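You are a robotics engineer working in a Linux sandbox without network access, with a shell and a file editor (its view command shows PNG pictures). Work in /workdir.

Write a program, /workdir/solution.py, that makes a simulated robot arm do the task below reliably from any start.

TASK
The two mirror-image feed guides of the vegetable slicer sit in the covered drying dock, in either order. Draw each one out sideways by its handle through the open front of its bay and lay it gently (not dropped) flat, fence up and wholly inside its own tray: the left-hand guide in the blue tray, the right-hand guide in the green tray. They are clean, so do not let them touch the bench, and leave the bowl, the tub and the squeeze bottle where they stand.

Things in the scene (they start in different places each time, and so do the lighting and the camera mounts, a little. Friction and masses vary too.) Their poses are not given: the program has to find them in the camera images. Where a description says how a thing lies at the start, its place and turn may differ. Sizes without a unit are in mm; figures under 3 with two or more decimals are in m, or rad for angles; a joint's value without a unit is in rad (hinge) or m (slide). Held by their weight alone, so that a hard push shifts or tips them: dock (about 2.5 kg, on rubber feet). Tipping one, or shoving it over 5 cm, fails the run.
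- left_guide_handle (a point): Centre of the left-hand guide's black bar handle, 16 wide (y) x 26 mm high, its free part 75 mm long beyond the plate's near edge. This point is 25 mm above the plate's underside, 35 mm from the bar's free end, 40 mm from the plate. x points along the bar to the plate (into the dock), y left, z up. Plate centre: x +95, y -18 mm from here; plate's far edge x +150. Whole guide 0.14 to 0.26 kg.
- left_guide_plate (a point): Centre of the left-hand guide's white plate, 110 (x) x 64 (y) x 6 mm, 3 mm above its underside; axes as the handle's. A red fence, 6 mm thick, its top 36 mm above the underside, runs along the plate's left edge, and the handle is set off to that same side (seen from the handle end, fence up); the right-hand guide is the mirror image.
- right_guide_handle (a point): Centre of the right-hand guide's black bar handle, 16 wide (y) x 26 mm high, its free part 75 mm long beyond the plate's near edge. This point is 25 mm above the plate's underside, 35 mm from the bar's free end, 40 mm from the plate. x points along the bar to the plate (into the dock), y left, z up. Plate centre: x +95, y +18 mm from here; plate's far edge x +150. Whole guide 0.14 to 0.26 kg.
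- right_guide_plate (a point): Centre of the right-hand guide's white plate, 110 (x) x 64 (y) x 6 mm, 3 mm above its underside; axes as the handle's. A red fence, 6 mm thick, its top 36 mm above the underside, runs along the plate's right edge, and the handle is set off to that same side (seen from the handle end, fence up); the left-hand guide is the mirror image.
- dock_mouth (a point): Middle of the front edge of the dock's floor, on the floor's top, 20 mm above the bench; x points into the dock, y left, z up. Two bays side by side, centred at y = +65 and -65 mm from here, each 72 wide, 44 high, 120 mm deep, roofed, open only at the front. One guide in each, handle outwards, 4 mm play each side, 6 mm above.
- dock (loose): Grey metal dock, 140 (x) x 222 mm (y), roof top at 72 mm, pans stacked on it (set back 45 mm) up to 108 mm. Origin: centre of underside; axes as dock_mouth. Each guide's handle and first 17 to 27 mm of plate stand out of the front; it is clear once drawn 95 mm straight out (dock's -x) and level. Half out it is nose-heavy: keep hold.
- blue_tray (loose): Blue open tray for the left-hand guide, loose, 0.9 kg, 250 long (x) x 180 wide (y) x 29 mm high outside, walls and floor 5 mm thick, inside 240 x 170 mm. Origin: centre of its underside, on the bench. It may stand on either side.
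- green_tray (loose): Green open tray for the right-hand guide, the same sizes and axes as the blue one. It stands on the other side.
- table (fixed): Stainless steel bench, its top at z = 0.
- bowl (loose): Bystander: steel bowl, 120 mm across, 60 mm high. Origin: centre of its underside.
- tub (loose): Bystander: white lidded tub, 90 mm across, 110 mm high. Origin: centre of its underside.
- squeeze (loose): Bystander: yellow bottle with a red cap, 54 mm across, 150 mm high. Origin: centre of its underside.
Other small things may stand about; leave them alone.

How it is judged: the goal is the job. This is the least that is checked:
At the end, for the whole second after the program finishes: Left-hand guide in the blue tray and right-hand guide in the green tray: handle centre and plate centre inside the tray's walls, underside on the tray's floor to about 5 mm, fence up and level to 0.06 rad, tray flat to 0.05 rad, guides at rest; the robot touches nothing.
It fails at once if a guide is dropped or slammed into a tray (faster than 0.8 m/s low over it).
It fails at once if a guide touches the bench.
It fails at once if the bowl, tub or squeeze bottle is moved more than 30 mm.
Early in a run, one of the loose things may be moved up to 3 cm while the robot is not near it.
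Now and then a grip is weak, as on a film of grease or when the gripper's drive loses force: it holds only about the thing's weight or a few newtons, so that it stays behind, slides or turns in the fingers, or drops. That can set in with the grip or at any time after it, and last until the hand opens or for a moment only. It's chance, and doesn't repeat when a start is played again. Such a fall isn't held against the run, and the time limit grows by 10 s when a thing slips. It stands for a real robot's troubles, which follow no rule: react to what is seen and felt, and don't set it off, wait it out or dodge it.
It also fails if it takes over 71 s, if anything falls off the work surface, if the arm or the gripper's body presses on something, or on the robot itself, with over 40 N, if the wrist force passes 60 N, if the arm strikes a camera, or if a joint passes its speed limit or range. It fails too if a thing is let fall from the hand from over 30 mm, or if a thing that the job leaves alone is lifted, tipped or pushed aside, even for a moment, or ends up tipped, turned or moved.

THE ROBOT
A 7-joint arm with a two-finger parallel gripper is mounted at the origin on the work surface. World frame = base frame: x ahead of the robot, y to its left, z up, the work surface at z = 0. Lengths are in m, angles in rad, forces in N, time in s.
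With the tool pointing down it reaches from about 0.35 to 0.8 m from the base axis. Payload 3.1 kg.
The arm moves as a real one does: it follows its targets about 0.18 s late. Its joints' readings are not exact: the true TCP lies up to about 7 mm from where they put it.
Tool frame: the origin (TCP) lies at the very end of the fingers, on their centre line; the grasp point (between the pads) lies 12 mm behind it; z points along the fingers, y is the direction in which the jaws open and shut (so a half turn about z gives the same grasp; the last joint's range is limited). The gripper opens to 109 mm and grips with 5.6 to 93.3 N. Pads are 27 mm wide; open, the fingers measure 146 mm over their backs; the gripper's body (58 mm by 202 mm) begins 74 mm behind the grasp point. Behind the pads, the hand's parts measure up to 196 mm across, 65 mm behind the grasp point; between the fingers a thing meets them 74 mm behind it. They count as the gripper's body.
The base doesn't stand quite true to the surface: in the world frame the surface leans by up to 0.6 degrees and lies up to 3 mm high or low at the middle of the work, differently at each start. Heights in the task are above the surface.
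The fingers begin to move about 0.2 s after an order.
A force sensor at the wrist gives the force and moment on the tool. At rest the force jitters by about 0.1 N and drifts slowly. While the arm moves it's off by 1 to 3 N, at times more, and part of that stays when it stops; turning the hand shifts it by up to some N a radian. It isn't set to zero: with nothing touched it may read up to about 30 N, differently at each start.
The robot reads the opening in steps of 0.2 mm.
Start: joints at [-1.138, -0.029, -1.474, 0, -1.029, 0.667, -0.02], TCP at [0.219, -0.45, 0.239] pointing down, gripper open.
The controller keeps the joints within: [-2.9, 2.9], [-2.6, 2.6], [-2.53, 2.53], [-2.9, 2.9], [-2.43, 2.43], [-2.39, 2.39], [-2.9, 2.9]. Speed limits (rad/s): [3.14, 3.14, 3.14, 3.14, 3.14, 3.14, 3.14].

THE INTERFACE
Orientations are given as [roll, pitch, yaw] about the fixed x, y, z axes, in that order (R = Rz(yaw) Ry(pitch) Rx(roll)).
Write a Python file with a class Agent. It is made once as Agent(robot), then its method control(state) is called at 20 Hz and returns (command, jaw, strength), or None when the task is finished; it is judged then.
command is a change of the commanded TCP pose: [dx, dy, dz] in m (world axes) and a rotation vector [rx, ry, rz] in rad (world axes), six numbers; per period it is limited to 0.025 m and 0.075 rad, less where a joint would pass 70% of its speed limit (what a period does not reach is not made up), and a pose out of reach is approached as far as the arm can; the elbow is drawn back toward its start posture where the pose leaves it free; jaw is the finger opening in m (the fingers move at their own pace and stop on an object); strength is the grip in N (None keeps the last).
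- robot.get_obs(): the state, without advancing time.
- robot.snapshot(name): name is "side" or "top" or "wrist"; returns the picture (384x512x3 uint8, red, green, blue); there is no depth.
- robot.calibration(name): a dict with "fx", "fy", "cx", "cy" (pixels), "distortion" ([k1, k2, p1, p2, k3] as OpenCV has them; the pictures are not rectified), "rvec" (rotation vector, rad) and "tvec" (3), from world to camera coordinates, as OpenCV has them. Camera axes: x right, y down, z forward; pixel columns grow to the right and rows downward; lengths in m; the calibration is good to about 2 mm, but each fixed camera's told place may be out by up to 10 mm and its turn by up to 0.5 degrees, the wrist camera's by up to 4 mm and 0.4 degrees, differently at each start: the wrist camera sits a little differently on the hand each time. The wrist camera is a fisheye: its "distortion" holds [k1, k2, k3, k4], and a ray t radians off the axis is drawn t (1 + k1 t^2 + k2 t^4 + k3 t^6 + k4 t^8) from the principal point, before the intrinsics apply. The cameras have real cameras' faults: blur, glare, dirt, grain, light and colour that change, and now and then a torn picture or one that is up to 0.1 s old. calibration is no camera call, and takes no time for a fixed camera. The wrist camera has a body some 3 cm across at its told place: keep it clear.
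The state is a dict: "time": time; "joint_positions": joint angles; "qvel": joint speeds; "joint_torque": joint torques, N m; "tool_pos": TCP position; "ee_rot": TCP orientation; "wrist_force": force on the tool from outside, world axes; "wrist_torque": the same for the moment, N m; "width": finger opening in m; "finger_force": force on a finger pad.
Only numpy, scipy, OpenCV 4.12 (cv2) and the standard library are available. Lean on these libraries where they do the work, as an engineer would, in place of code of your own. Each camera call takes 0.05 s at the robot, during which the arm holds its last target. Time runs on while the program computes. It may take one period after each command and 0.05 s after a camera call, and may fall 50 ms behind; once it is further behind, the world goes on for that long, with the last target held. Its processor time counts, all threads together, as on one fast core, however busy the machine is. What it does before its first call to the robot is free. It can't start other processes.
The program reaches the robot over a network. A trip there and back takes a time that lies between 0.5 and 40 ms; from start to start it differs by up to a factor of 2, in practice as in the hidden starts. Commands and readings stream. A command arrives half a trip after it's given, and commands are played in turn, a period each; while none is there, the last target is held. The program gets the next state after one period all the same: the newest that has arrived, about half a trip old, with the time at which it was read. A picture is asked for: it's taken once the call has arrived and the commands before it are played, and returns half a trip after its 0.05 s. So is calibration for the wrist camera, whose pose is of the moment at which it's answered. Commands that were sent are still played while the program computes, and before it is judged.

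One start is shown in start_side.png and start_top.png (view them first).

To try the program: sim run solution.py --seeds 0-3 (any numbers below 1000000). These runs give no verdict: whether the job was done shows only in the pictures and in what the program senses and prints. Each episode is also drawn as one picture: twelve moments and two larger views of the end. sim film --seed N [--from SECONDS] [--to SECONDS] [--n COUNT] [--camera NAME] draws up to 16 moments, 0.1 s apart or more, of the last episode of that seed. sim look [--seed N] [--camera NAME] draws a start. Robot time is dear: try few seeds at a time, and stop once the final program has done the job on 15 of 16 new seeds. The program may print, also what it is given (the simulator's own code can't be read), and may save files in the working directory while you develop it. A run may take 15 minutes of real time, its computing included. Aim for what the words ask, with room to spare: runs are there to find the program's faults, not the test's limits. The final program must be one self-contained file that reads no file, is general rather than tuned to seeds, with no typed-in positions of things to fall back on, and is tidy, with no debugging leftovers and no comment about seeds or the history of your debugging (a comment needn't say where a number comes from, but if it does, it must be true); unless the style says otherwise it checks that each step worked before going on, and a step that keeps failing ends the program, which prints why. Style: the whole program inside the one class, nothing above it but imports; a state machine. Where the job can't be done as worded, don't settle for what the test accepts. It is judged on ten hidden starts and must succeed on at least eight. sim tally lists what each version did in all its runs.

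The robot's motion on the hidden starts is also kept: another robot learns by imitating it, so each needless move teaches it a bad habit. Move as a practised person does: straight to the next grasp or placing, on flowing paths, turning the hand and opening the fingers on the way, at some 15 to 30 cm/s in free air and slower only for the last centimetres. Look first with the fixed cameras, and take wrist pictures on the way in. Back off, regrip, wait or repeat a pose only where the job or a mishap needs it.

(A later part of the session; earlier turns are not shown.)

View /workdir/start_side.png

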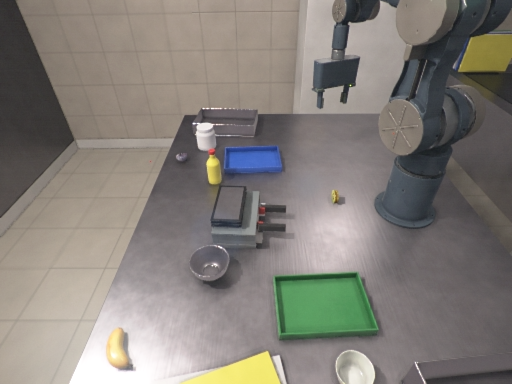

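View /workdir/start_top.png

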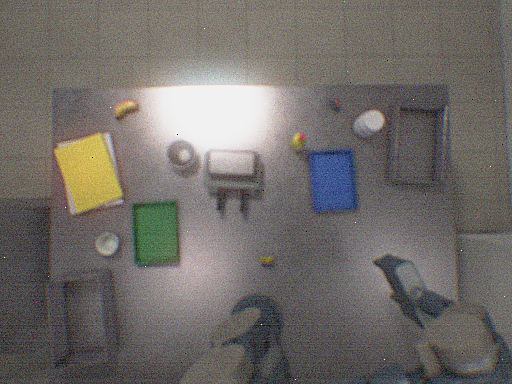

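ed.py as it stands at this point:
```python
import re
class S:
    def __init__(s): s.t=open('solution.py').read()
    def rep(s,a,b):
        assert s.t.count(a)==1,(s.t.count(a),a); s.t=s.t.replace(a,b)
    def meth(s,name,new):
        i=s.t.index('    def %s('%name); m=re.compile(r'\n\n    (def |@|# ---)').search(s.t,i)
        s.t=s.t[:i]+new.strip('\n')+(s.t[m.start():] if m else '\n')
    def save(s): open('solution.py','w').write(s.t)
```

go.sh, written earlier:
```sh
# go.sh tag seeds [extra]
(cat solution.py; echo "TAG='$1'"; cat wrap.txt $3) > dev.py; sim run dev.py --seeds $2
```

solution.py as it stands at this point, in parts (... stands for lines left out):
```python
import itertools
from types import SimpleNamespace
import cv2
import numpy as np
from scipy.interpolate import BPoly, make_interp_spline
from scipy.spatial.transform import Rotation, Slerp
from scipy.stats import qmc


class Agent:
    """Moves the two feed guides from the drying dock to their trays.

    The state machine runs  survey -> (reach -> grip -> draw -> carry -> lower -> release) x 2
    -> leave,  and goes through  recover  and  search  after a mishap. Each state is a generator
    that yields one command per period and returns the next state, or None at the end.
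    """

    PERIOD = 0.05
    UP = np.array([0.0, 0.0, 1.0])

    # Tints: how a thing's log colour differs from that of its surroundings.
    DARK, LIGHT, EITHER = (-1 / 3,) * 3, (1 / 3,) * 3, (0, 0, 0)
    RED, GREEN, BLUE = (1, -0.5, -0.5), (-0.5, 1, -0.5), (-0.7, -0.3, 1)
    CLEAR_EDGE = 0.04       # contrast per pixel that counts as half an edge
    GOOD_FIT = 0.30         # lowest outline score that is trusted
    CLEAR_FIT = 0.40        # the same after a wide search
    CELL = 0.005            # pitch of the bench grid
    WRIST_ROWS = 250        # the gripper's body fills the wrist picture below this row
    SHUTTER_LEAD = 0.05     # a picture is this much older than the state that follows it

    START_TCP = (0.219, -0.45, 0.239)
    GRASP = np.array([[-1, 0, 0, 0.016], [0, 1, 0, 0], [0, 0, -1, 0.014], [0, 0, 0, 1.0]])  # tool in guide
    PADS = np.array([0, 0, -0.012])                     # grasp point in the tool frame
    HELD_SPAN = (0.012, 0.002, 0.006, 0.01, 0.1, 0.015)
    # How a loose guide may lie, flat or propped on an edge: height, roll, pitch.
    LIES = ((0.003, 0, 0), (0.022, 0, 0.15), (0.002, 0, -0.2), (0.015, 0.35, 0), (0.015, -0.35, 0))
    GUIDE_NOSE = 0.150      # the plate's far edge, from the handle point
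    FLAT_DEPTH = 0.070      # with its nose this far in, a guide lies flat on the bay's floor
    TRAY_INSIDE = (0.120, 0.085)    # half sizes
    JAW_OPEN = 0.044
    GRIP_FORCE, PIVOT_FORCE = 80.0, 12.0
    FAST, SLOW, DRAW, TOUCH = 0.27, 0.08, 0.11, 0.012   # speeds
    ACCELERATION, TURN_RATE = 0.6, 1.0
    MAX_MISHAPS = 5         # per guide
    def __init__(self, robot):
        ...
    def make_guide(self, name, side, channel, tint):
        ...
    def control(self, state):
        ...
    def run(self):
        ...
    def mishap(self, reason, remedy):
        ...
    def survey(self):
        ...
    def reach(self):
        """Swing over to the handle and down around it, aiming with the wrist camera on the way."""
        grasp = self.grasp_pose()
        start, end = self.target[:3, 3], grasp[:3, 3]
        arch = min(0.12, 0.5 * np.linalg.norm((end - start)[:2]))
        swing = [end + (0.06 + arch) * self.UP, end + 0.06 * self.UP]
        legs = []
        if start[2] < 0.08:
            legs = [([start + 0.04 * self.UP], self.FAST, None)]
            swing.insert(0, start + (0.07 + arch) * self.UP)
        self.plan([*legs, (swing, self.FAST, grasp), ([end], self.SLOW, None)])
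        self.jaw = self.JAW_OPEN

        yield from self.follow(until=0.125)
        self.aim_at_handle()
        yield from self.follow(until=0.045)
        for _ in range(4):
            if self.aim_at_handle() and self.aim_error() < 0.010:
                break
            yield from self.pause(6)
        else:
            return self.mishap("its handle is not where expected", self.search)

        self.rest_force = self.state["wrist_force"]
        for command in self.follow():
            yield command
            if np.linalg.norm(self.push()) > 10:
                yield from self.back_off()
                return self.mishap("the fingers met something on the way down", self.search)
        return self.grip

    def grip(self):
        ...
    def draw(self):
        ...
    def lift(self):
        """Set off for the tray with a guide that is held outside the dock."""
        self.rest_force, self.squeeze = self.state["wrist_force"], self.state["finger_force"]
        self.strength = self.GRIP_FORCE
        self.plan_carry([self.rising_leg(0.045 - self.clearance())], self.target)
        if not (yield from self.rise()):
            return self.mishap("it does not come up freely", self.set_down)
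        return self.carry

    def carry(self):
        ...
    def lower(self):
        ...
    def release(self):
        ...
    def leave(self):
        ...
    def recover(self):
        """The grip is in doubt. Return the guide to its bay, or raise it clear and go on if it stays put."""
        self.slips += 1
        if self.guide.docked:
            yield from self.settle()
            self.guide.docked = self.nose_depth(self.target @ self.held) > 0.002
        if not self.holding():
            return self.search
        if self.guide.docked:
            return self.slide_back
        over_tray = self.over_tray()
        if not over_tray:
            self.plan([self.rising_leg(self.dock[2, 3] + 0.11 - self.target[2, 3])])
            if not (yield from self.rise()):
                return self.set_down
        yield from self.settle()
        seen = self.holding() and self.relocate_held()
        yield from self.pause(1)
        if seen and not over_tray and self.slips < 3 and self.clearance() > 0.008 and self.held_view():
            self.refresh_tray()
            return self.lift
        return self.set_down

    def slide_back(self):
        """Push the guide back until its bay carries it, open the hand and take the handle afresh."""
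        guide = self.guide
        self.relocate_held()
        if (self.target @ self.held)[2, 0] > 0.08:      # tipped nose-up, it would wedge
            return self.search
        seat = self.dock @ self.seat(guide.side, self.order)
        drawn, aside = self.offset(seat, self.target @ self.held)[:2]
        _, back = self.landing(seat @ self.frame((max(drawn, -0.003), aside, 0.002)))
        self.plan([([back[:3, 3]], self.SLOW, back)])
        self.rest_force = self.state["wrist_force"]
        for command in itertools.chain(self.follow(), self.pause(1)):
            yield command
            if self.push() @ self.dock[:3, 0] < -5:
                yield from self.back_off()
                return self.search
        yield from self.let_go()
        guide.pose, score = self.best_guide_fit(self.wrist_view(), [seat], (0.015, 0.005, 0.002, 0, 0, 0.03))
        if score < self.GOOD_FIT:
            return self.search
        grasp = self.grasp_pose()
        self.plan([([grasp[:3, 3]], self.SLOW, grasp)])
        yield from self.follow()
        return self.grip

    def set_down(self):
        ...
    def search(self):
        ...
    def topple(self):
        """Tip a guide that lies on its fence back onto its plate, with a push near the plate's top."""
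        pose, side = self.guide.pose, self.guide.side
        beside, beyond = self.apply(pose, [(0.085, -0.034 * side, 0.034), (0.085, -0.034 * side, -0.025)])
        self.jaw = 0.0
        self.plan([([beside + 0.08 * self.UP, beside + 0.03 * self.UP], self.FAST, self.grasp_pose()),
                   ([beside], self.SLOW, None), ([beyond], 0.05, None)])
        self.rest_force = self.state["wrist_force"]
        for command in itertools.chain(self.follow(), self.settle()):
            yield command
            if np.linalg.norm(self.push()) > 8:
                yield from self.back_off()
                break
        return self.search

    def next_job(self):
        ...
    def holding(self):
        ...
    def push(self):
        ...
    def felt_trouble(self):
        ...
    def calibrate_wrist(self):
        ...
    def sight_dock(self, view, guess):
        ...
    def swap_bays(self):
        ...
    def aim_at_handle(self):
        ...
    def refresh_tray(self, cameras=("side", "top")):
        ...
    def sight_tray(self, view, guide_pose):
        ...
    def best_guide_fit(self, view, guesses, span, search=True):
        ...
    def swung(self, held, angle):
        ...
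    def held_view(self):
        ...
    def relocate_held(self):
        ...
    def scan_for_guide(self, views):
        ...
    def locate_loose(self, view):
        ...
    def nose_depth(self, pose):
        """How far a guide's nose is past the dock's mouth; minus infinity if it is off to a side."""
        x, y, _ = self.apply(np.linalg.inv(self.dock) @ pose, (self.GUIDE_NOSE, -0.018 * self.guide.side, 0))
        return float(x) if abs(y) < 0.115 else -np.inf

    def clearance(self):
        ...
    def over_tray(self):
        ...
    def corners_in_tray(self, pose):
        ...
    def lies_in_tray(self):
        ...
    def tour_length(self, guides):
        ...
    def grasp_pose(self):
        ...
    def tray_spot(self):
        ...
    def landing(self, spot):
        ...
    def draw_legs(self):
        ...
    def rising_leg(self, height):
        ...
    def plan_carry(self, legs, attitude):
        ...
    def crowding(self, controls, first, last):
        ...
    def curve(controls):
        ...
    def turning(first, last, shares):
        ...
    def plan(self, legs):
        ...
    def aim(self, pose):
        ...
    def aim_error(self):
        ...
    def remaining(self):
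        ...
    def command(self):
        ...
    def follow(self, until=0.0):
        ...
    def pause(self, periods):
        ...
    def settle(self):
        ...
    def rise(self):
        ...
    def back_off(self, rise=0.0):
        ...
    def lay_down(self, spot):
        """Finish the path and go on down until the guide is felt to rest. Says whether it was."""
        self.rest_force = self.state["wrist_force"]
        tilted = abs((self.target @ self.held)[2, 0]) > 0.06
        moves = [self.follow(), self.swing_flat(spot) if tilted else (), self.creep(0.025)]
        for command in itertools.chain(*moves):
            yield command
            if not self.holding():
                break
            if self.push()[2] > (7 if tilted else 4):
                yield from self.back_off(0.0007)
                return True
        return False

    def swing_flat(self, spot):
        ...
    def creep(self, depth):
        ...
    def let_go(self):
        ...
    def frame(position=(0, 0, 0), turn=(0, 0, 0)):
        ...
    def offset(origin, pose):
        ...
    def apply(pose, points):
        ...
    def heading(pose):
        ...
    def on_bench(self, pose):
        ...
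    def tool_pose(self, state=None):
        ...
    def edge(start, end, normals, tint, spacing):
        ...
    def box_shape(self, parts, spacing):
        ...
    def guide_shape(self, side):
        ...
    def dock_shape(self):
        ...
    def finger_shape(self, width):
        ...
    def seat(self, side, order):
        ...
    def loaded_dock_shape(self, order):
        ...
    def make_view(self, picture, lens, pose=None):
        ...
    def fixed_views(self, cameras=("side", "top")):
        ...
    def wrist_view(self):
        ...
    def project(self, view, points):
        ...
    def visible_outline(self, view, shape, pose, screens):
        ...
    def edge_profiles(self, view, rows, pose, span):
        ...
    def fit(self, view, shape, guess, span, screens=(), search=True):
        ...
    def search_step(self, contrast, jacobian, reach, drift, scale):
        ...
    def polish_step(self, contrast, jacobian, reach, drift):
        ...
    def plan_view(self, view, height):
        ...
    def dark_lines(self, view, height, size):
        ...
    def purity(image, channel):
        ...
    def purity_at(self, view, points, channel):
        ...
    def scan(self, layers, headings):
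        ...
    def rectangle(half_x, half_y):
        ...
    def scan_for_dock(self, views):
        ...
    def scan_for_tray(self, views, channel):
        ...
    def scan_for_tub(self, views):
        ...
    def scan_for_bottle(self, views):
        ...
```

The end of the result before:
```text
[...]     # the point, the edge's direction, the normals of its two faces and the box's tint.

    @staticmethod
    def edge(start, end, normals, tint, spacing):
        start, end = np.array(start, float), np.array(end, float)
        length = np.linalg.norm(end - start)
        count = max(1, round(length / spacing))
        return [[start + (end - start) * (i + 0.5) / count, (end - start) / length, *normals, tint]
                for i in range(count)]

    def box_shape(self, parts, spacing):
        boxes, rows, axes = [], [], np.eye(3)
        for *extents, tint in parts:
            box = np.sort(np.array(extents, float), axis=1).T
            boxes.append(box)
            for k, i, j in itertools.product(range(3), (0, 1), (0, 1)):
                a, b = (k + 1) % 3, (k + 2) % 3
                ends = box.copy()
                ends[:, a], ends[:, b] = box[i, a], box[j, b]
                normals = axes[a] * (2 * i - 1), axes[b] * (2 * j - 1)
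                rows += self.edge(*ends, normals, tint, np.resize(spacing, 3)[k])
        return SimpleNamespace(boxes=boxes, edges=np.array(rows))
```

```bash
cd /workdir; python3 an.py d/rh_477.pkl f | tac | awk '!s[$1$4]++' | tac | grep -v tray | tail -5; python3 an.py d/rh_477.pkl l 10.8 12.8 | awk 'NR%2' | cut -c1-120; sim film --seed 2 --from 10.8 --to 13.5 --n 8 --camera wrist | tee /tmp/o; cp $(awk '{print $2}' /tmp/o) a.png
```

View /workdir/a.png

```text
10 9.47 search guide [  455.3   277.1    10.7 -1522.1    97.2   354.6] d [0.  0.6 0.1 0.3 0.2 2.1] 0.69
11 14.24 search guide [  483.6   208.9    22.8 -1565.3     3.2   356.4] d [ 0.   0.  -0.1 -0.3 -0.7 -1.4] 0.64
12 18.90 search guide [  478.9   236.1    15.2 -1547.7   -19.5   227.1] d [-0.   1.7  1.1 16.3  1.7  0.3] 0.70
13 23.58 search guide [  477.8   238.5    21.4 -1570.3   -28.8   218.1] d [-0.1 -0.5 -0.  -0.3 -0.2  0.3] 0.73
14 28.19 search guide [  479.6   236.5    22.3 -1569.4   -25.    219.7] d [-0.  -0.3  0.  -0.2  0.1  0.4] 0.72
10.83 topple [525.2 337.5  64.1] [-1.4 -0.6 17.8] F [0. 0. 0.] T [0. 0. 0.] 0.4 0.0
10.93 topple [527.7 339.   58.5] [ 1.1  0.9 20.1] F [0.4 0.6 0.7] T [ 0.2 -2.5  0. ] 0.4 0.0
11.03 topple [527.2 338.6  50.1] [-1.   4.9 12.4] F [-0.   0.5  0.1] T [0.8 2.  0.5] 0.4 0.0
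11.13 topple [526.  337.9  41.5] [-3.9  8.9  4.1] F [-0.   1.1 -1. ] T [-2.6 -1.  -0.1] 0.4 0.0
11.23 topple [525.7 335.2  37.5] [-6.  10.9  0.3] F [-0.7  0.7 -1. ] T [-3.4  6.3 -0.3] 0.4 0.0
11.33 topple [529.2 331.5  37.3] [-4.2 11.8  0.3] F [ 0.1  0.8 -0.3] T [-0.5 -5.2  0.5] 0.4 0.0
11.43 topple [531.1 326.5  36.7] [-4.  11.5 -0.1] F [ 0.2  1.  -0.2] T [0.6 3.1 0.2] 0.4 0.0
11.53 topple [533.3 321.9  36.6] [-3.5 11.6  0.2] F [ 0.3  0.8 -0.3] T [-2.3  0.6 -0.2] 0.4 0.0
11.63 topple [534.8 317.2  36.5] [-3.6 11.6  0.3] F [ 0.1  0.8 -0.5] T [1.7 0.9 0.3] 0.4 0.0
11.73 topple [536.3 312.3  36.3] [-3.9 11.4  0.3] F [0.  1.3 0.3] T [-6.1  2.9  0.1] 0.4 0.2
11.83 topple [538.  307.8  36.1] [-3.8 11.6  0.3] F [0.1 0.7 0.3] T [-7.2  0.9 -0.3] 0.4 0.2
11.93 topple [539.6 303.   35.8] [-4.  11.5  0.3] F [0.1 1.2 0.3] T [-14.2   0.9   0.3] 0.4 0.3
12.03 topple [541.2 298.3  35.5] [-4.1 11.4  0.2] F [-0.2  1.4  0.6] T [-19.5   3.    0.3] 0.4 0.5
12.13 topple [542.9 293.5  35.2] [-3.5  9.6  0. ] F [0.2 1.  0.5] T [-20.8   0.9  -0.1] 0.4 0.9
12.23 topple [544.5 288.9  34.9] [-2.3  6.2 -0.2] F [0.7 0.4 0.3] T [-5.2  1.5  0.2] 0.4 0.2
12.33 topple [545.7 285.4  34.7] [-1.1  2.7 -0.4] F [ 0.5  0.5 -0.4] T [-1.8  0.7  0.3] 0.4 0.2
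12.43 search [546.3 283.6  34.6] [-0.5  0.9 -0.5] F [-0.1  0.5  0.3] T [-2.1  3.7  0.4] 0.4 0.2
12.53 search [546.4 283.3  34.6] [-0.4  0.7 -0.5] F [-0.2  0.8  0. ] T [-5.7  5.2  1.1] 0.4 0.2
12.63 search [546.4 283.3  34.6] [-0.4  0.7 -0.5] F [-0.1  0.7  0.3] T [-12.1   4.4   0.2] 2.7 0.5
12.73 search [546.5 283.3  34.5] [-0.4  0.7 -0.5] F [ 0.1  0.8 -0. ] T [-4.1  0.7  0.6] 19.2 0.1
picture: /workdir/pics/part_2_2.png
```

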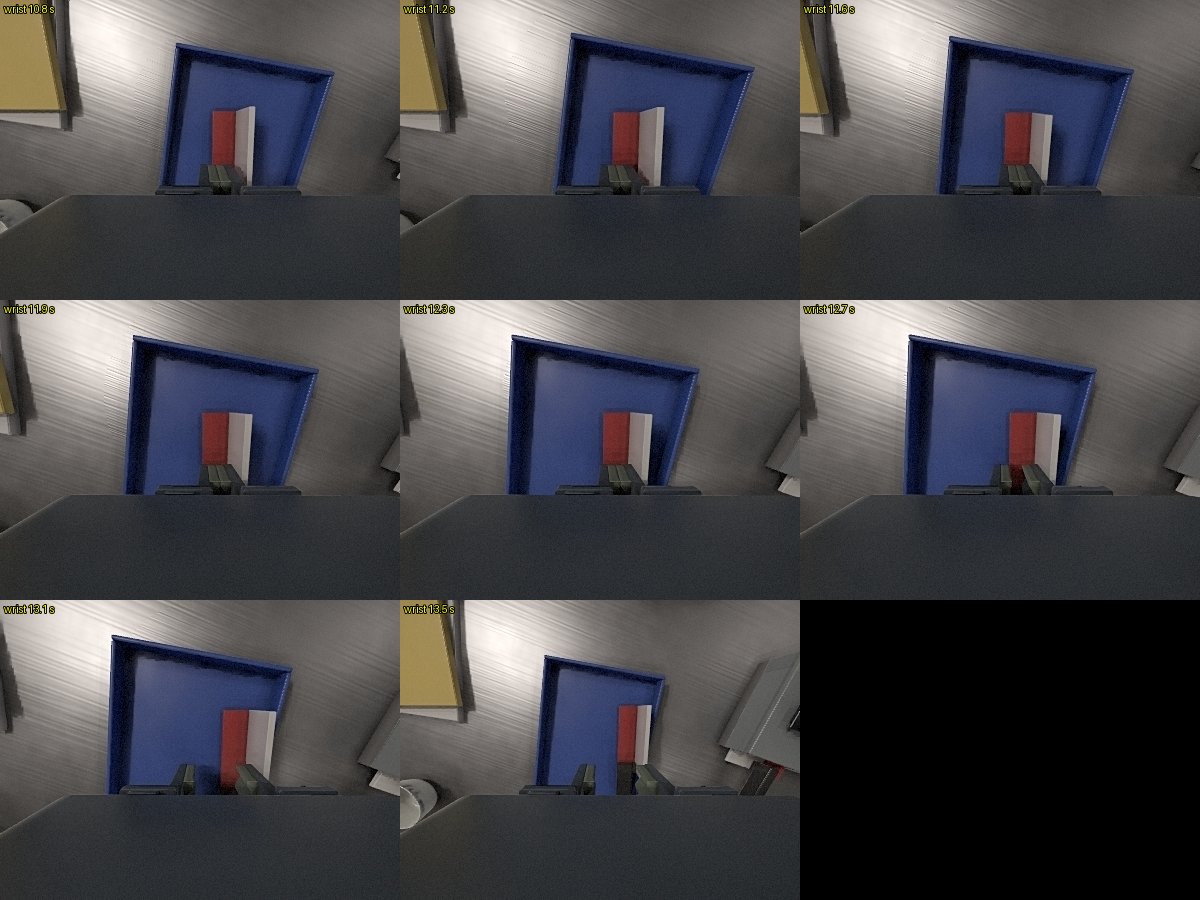

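```bash
cd /workdir; python3 - <<'E'
from ed import S
s=S()
s.rep("""        pose, side = self.guide.pose, self.guide.side
        beside, beyond = self.apply(pose, [(0.085, -0.034 * side, 0.034), (0.085, -0.034 * side, -0.025)])
""","""        top = -0.045 * self.guide.side
        beside, beyond = self.apply(self.guide.pose, [(0.080, top, 0.030), (0.080, top, -0.022)])
        beside[2], beyond[2] = self.dock[2, 3] + 0.058, self.dock[2, 3] + 0.052
""")
s.rep("([beyond], 0.05, None)])","([beyond], 0.05, None),\n                   ([beyond + 0.04 * self.UP], self.SLOW, None)])")
s.rep("""        for command in itertools.chain(self.follow(), self.settle()):
            yield command
            if np.linalg.norm(self.push()) > 8:""","""        for command in self.follow():
            yield command
            if np.linalg.norm(self.push()) > 8:""")
# a slip just above the tray: check the tray-side fit before easing down
s.rep("""        if not (yield from self.rise()):
            return self.mishap("it does not come up freely", self.set_down)
""","""        if not (yield from self.rise()):
            return self.mishap("it does not come up freely", self.set_down)
""")
s.rep("""            if self.push()[2] > (7 if tilted else 4):""","""            if self.push()[2] > (7 if tilted or self.remaining() > 0.010 else 4):""")
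s.rep("""        self.rest_force = self.state["wrist_force"]
        tilted =""","""        forces = [self.state["wrist_force"][2]]
        tilted =""")
s.rep("""            if self.push()[2] > (7 if tilted or self.remaining() > 0.010 else 4):""","""            forces.append(self.state["wrist_force"][2])
            if forces[-1] - np.median(forces) > (6.5 if tilted or len(forces) < 8 else 3.5):""")
s.rep("""        return float(x) if abs(y) < 0.115 else -np.inf""","""        return float(x) if abs(y) < 0.115 and x < 0.140 else -np.inf""")
s.rep("minus infinity if it is off to a side","minus infinity if it is beside or behind the dock")
s.rep('''How far a guide's nose is past the dock's mouth; minus infinity if it is beside or behind the dock''','''How far a guide's nose is past the dock's mouth; minus infinity beside or behind the dock''')
s.rep("""    The state machine runs  survey -> (reach -> grip -> draw -> carry -> lower -> release) x 2
    -> leave,  and goes through  recover  and  search  after a mishap. Each state is a generator
    that yields one command per period and returns the next state, or None at the end.
""","""    A state machine. Each state is a generator that yields one command per period and returns
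    the next state, or None at the end:

        survey -> (reach -> grip -> draw -> carry -> lower -> release) for each guide -> leave

    After a mishap:

        recover -> slide_back -> grip       the guide is still in its bay
        recover -> lift -> carry            it has shifted in the fingers, but they hold it
        recover -> set_down -> search       they do not hold it
        search -> reach -> grip -> lift     it lies somewhere (topple first, if on its side)

    Poses are 4x4 matrices. Things are found by matching box outlines to edges in the pictures.
""")
s.rep("    HELD_SPAN = (0.012, 0.002, 0.006, 0.01, 0.1, 0.015)\n","    HELD_SPAN = (0.012, 0.002, 0.006, 0.01, 0.1, 0.015)  # search range for a guide in the fingers\n")
s.rep("    START_TCP = (0.219, -0.45, 0.239)\n","    START_TCP = (0.219, -0.45, 0.239)                   # the arm's target before the first command\n")
s.rep("a picture is this much older than the state that follows it","a picture is taken to be this much older than the state after it")
s.save()
E
bash go.sh i 2 i1.txt
```

```text
seed 2: ran (24.49 s, 1.15 s of it while the program computed)
  peaks (forces smoothed over 0.04 s; joint_speed as a share of its limit): {'wrist_N': 9.13, 'joint_speed': 0.31}
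  printed:
    Recovering, left-hand guide: the grip lost its force
    Recovering, left-hand guide: it lies on its side
    Both guides lie in their trays
    d/ri_477.pkl survey@0.0 reach@0.5 grip@4.2 draw@4.7 carry@5.7 [drop@7.3] recover@7.7 set_down@8.1 search@8.1 topple@9.6 search@12.9 reach@14.5 grip@17.3 draw@17.7 carry@18.8 lower@20.6 release@21.8 leave@22.2
seed 2 drawn, picture: /workdir/pics/film_48_2.png
1 run
```

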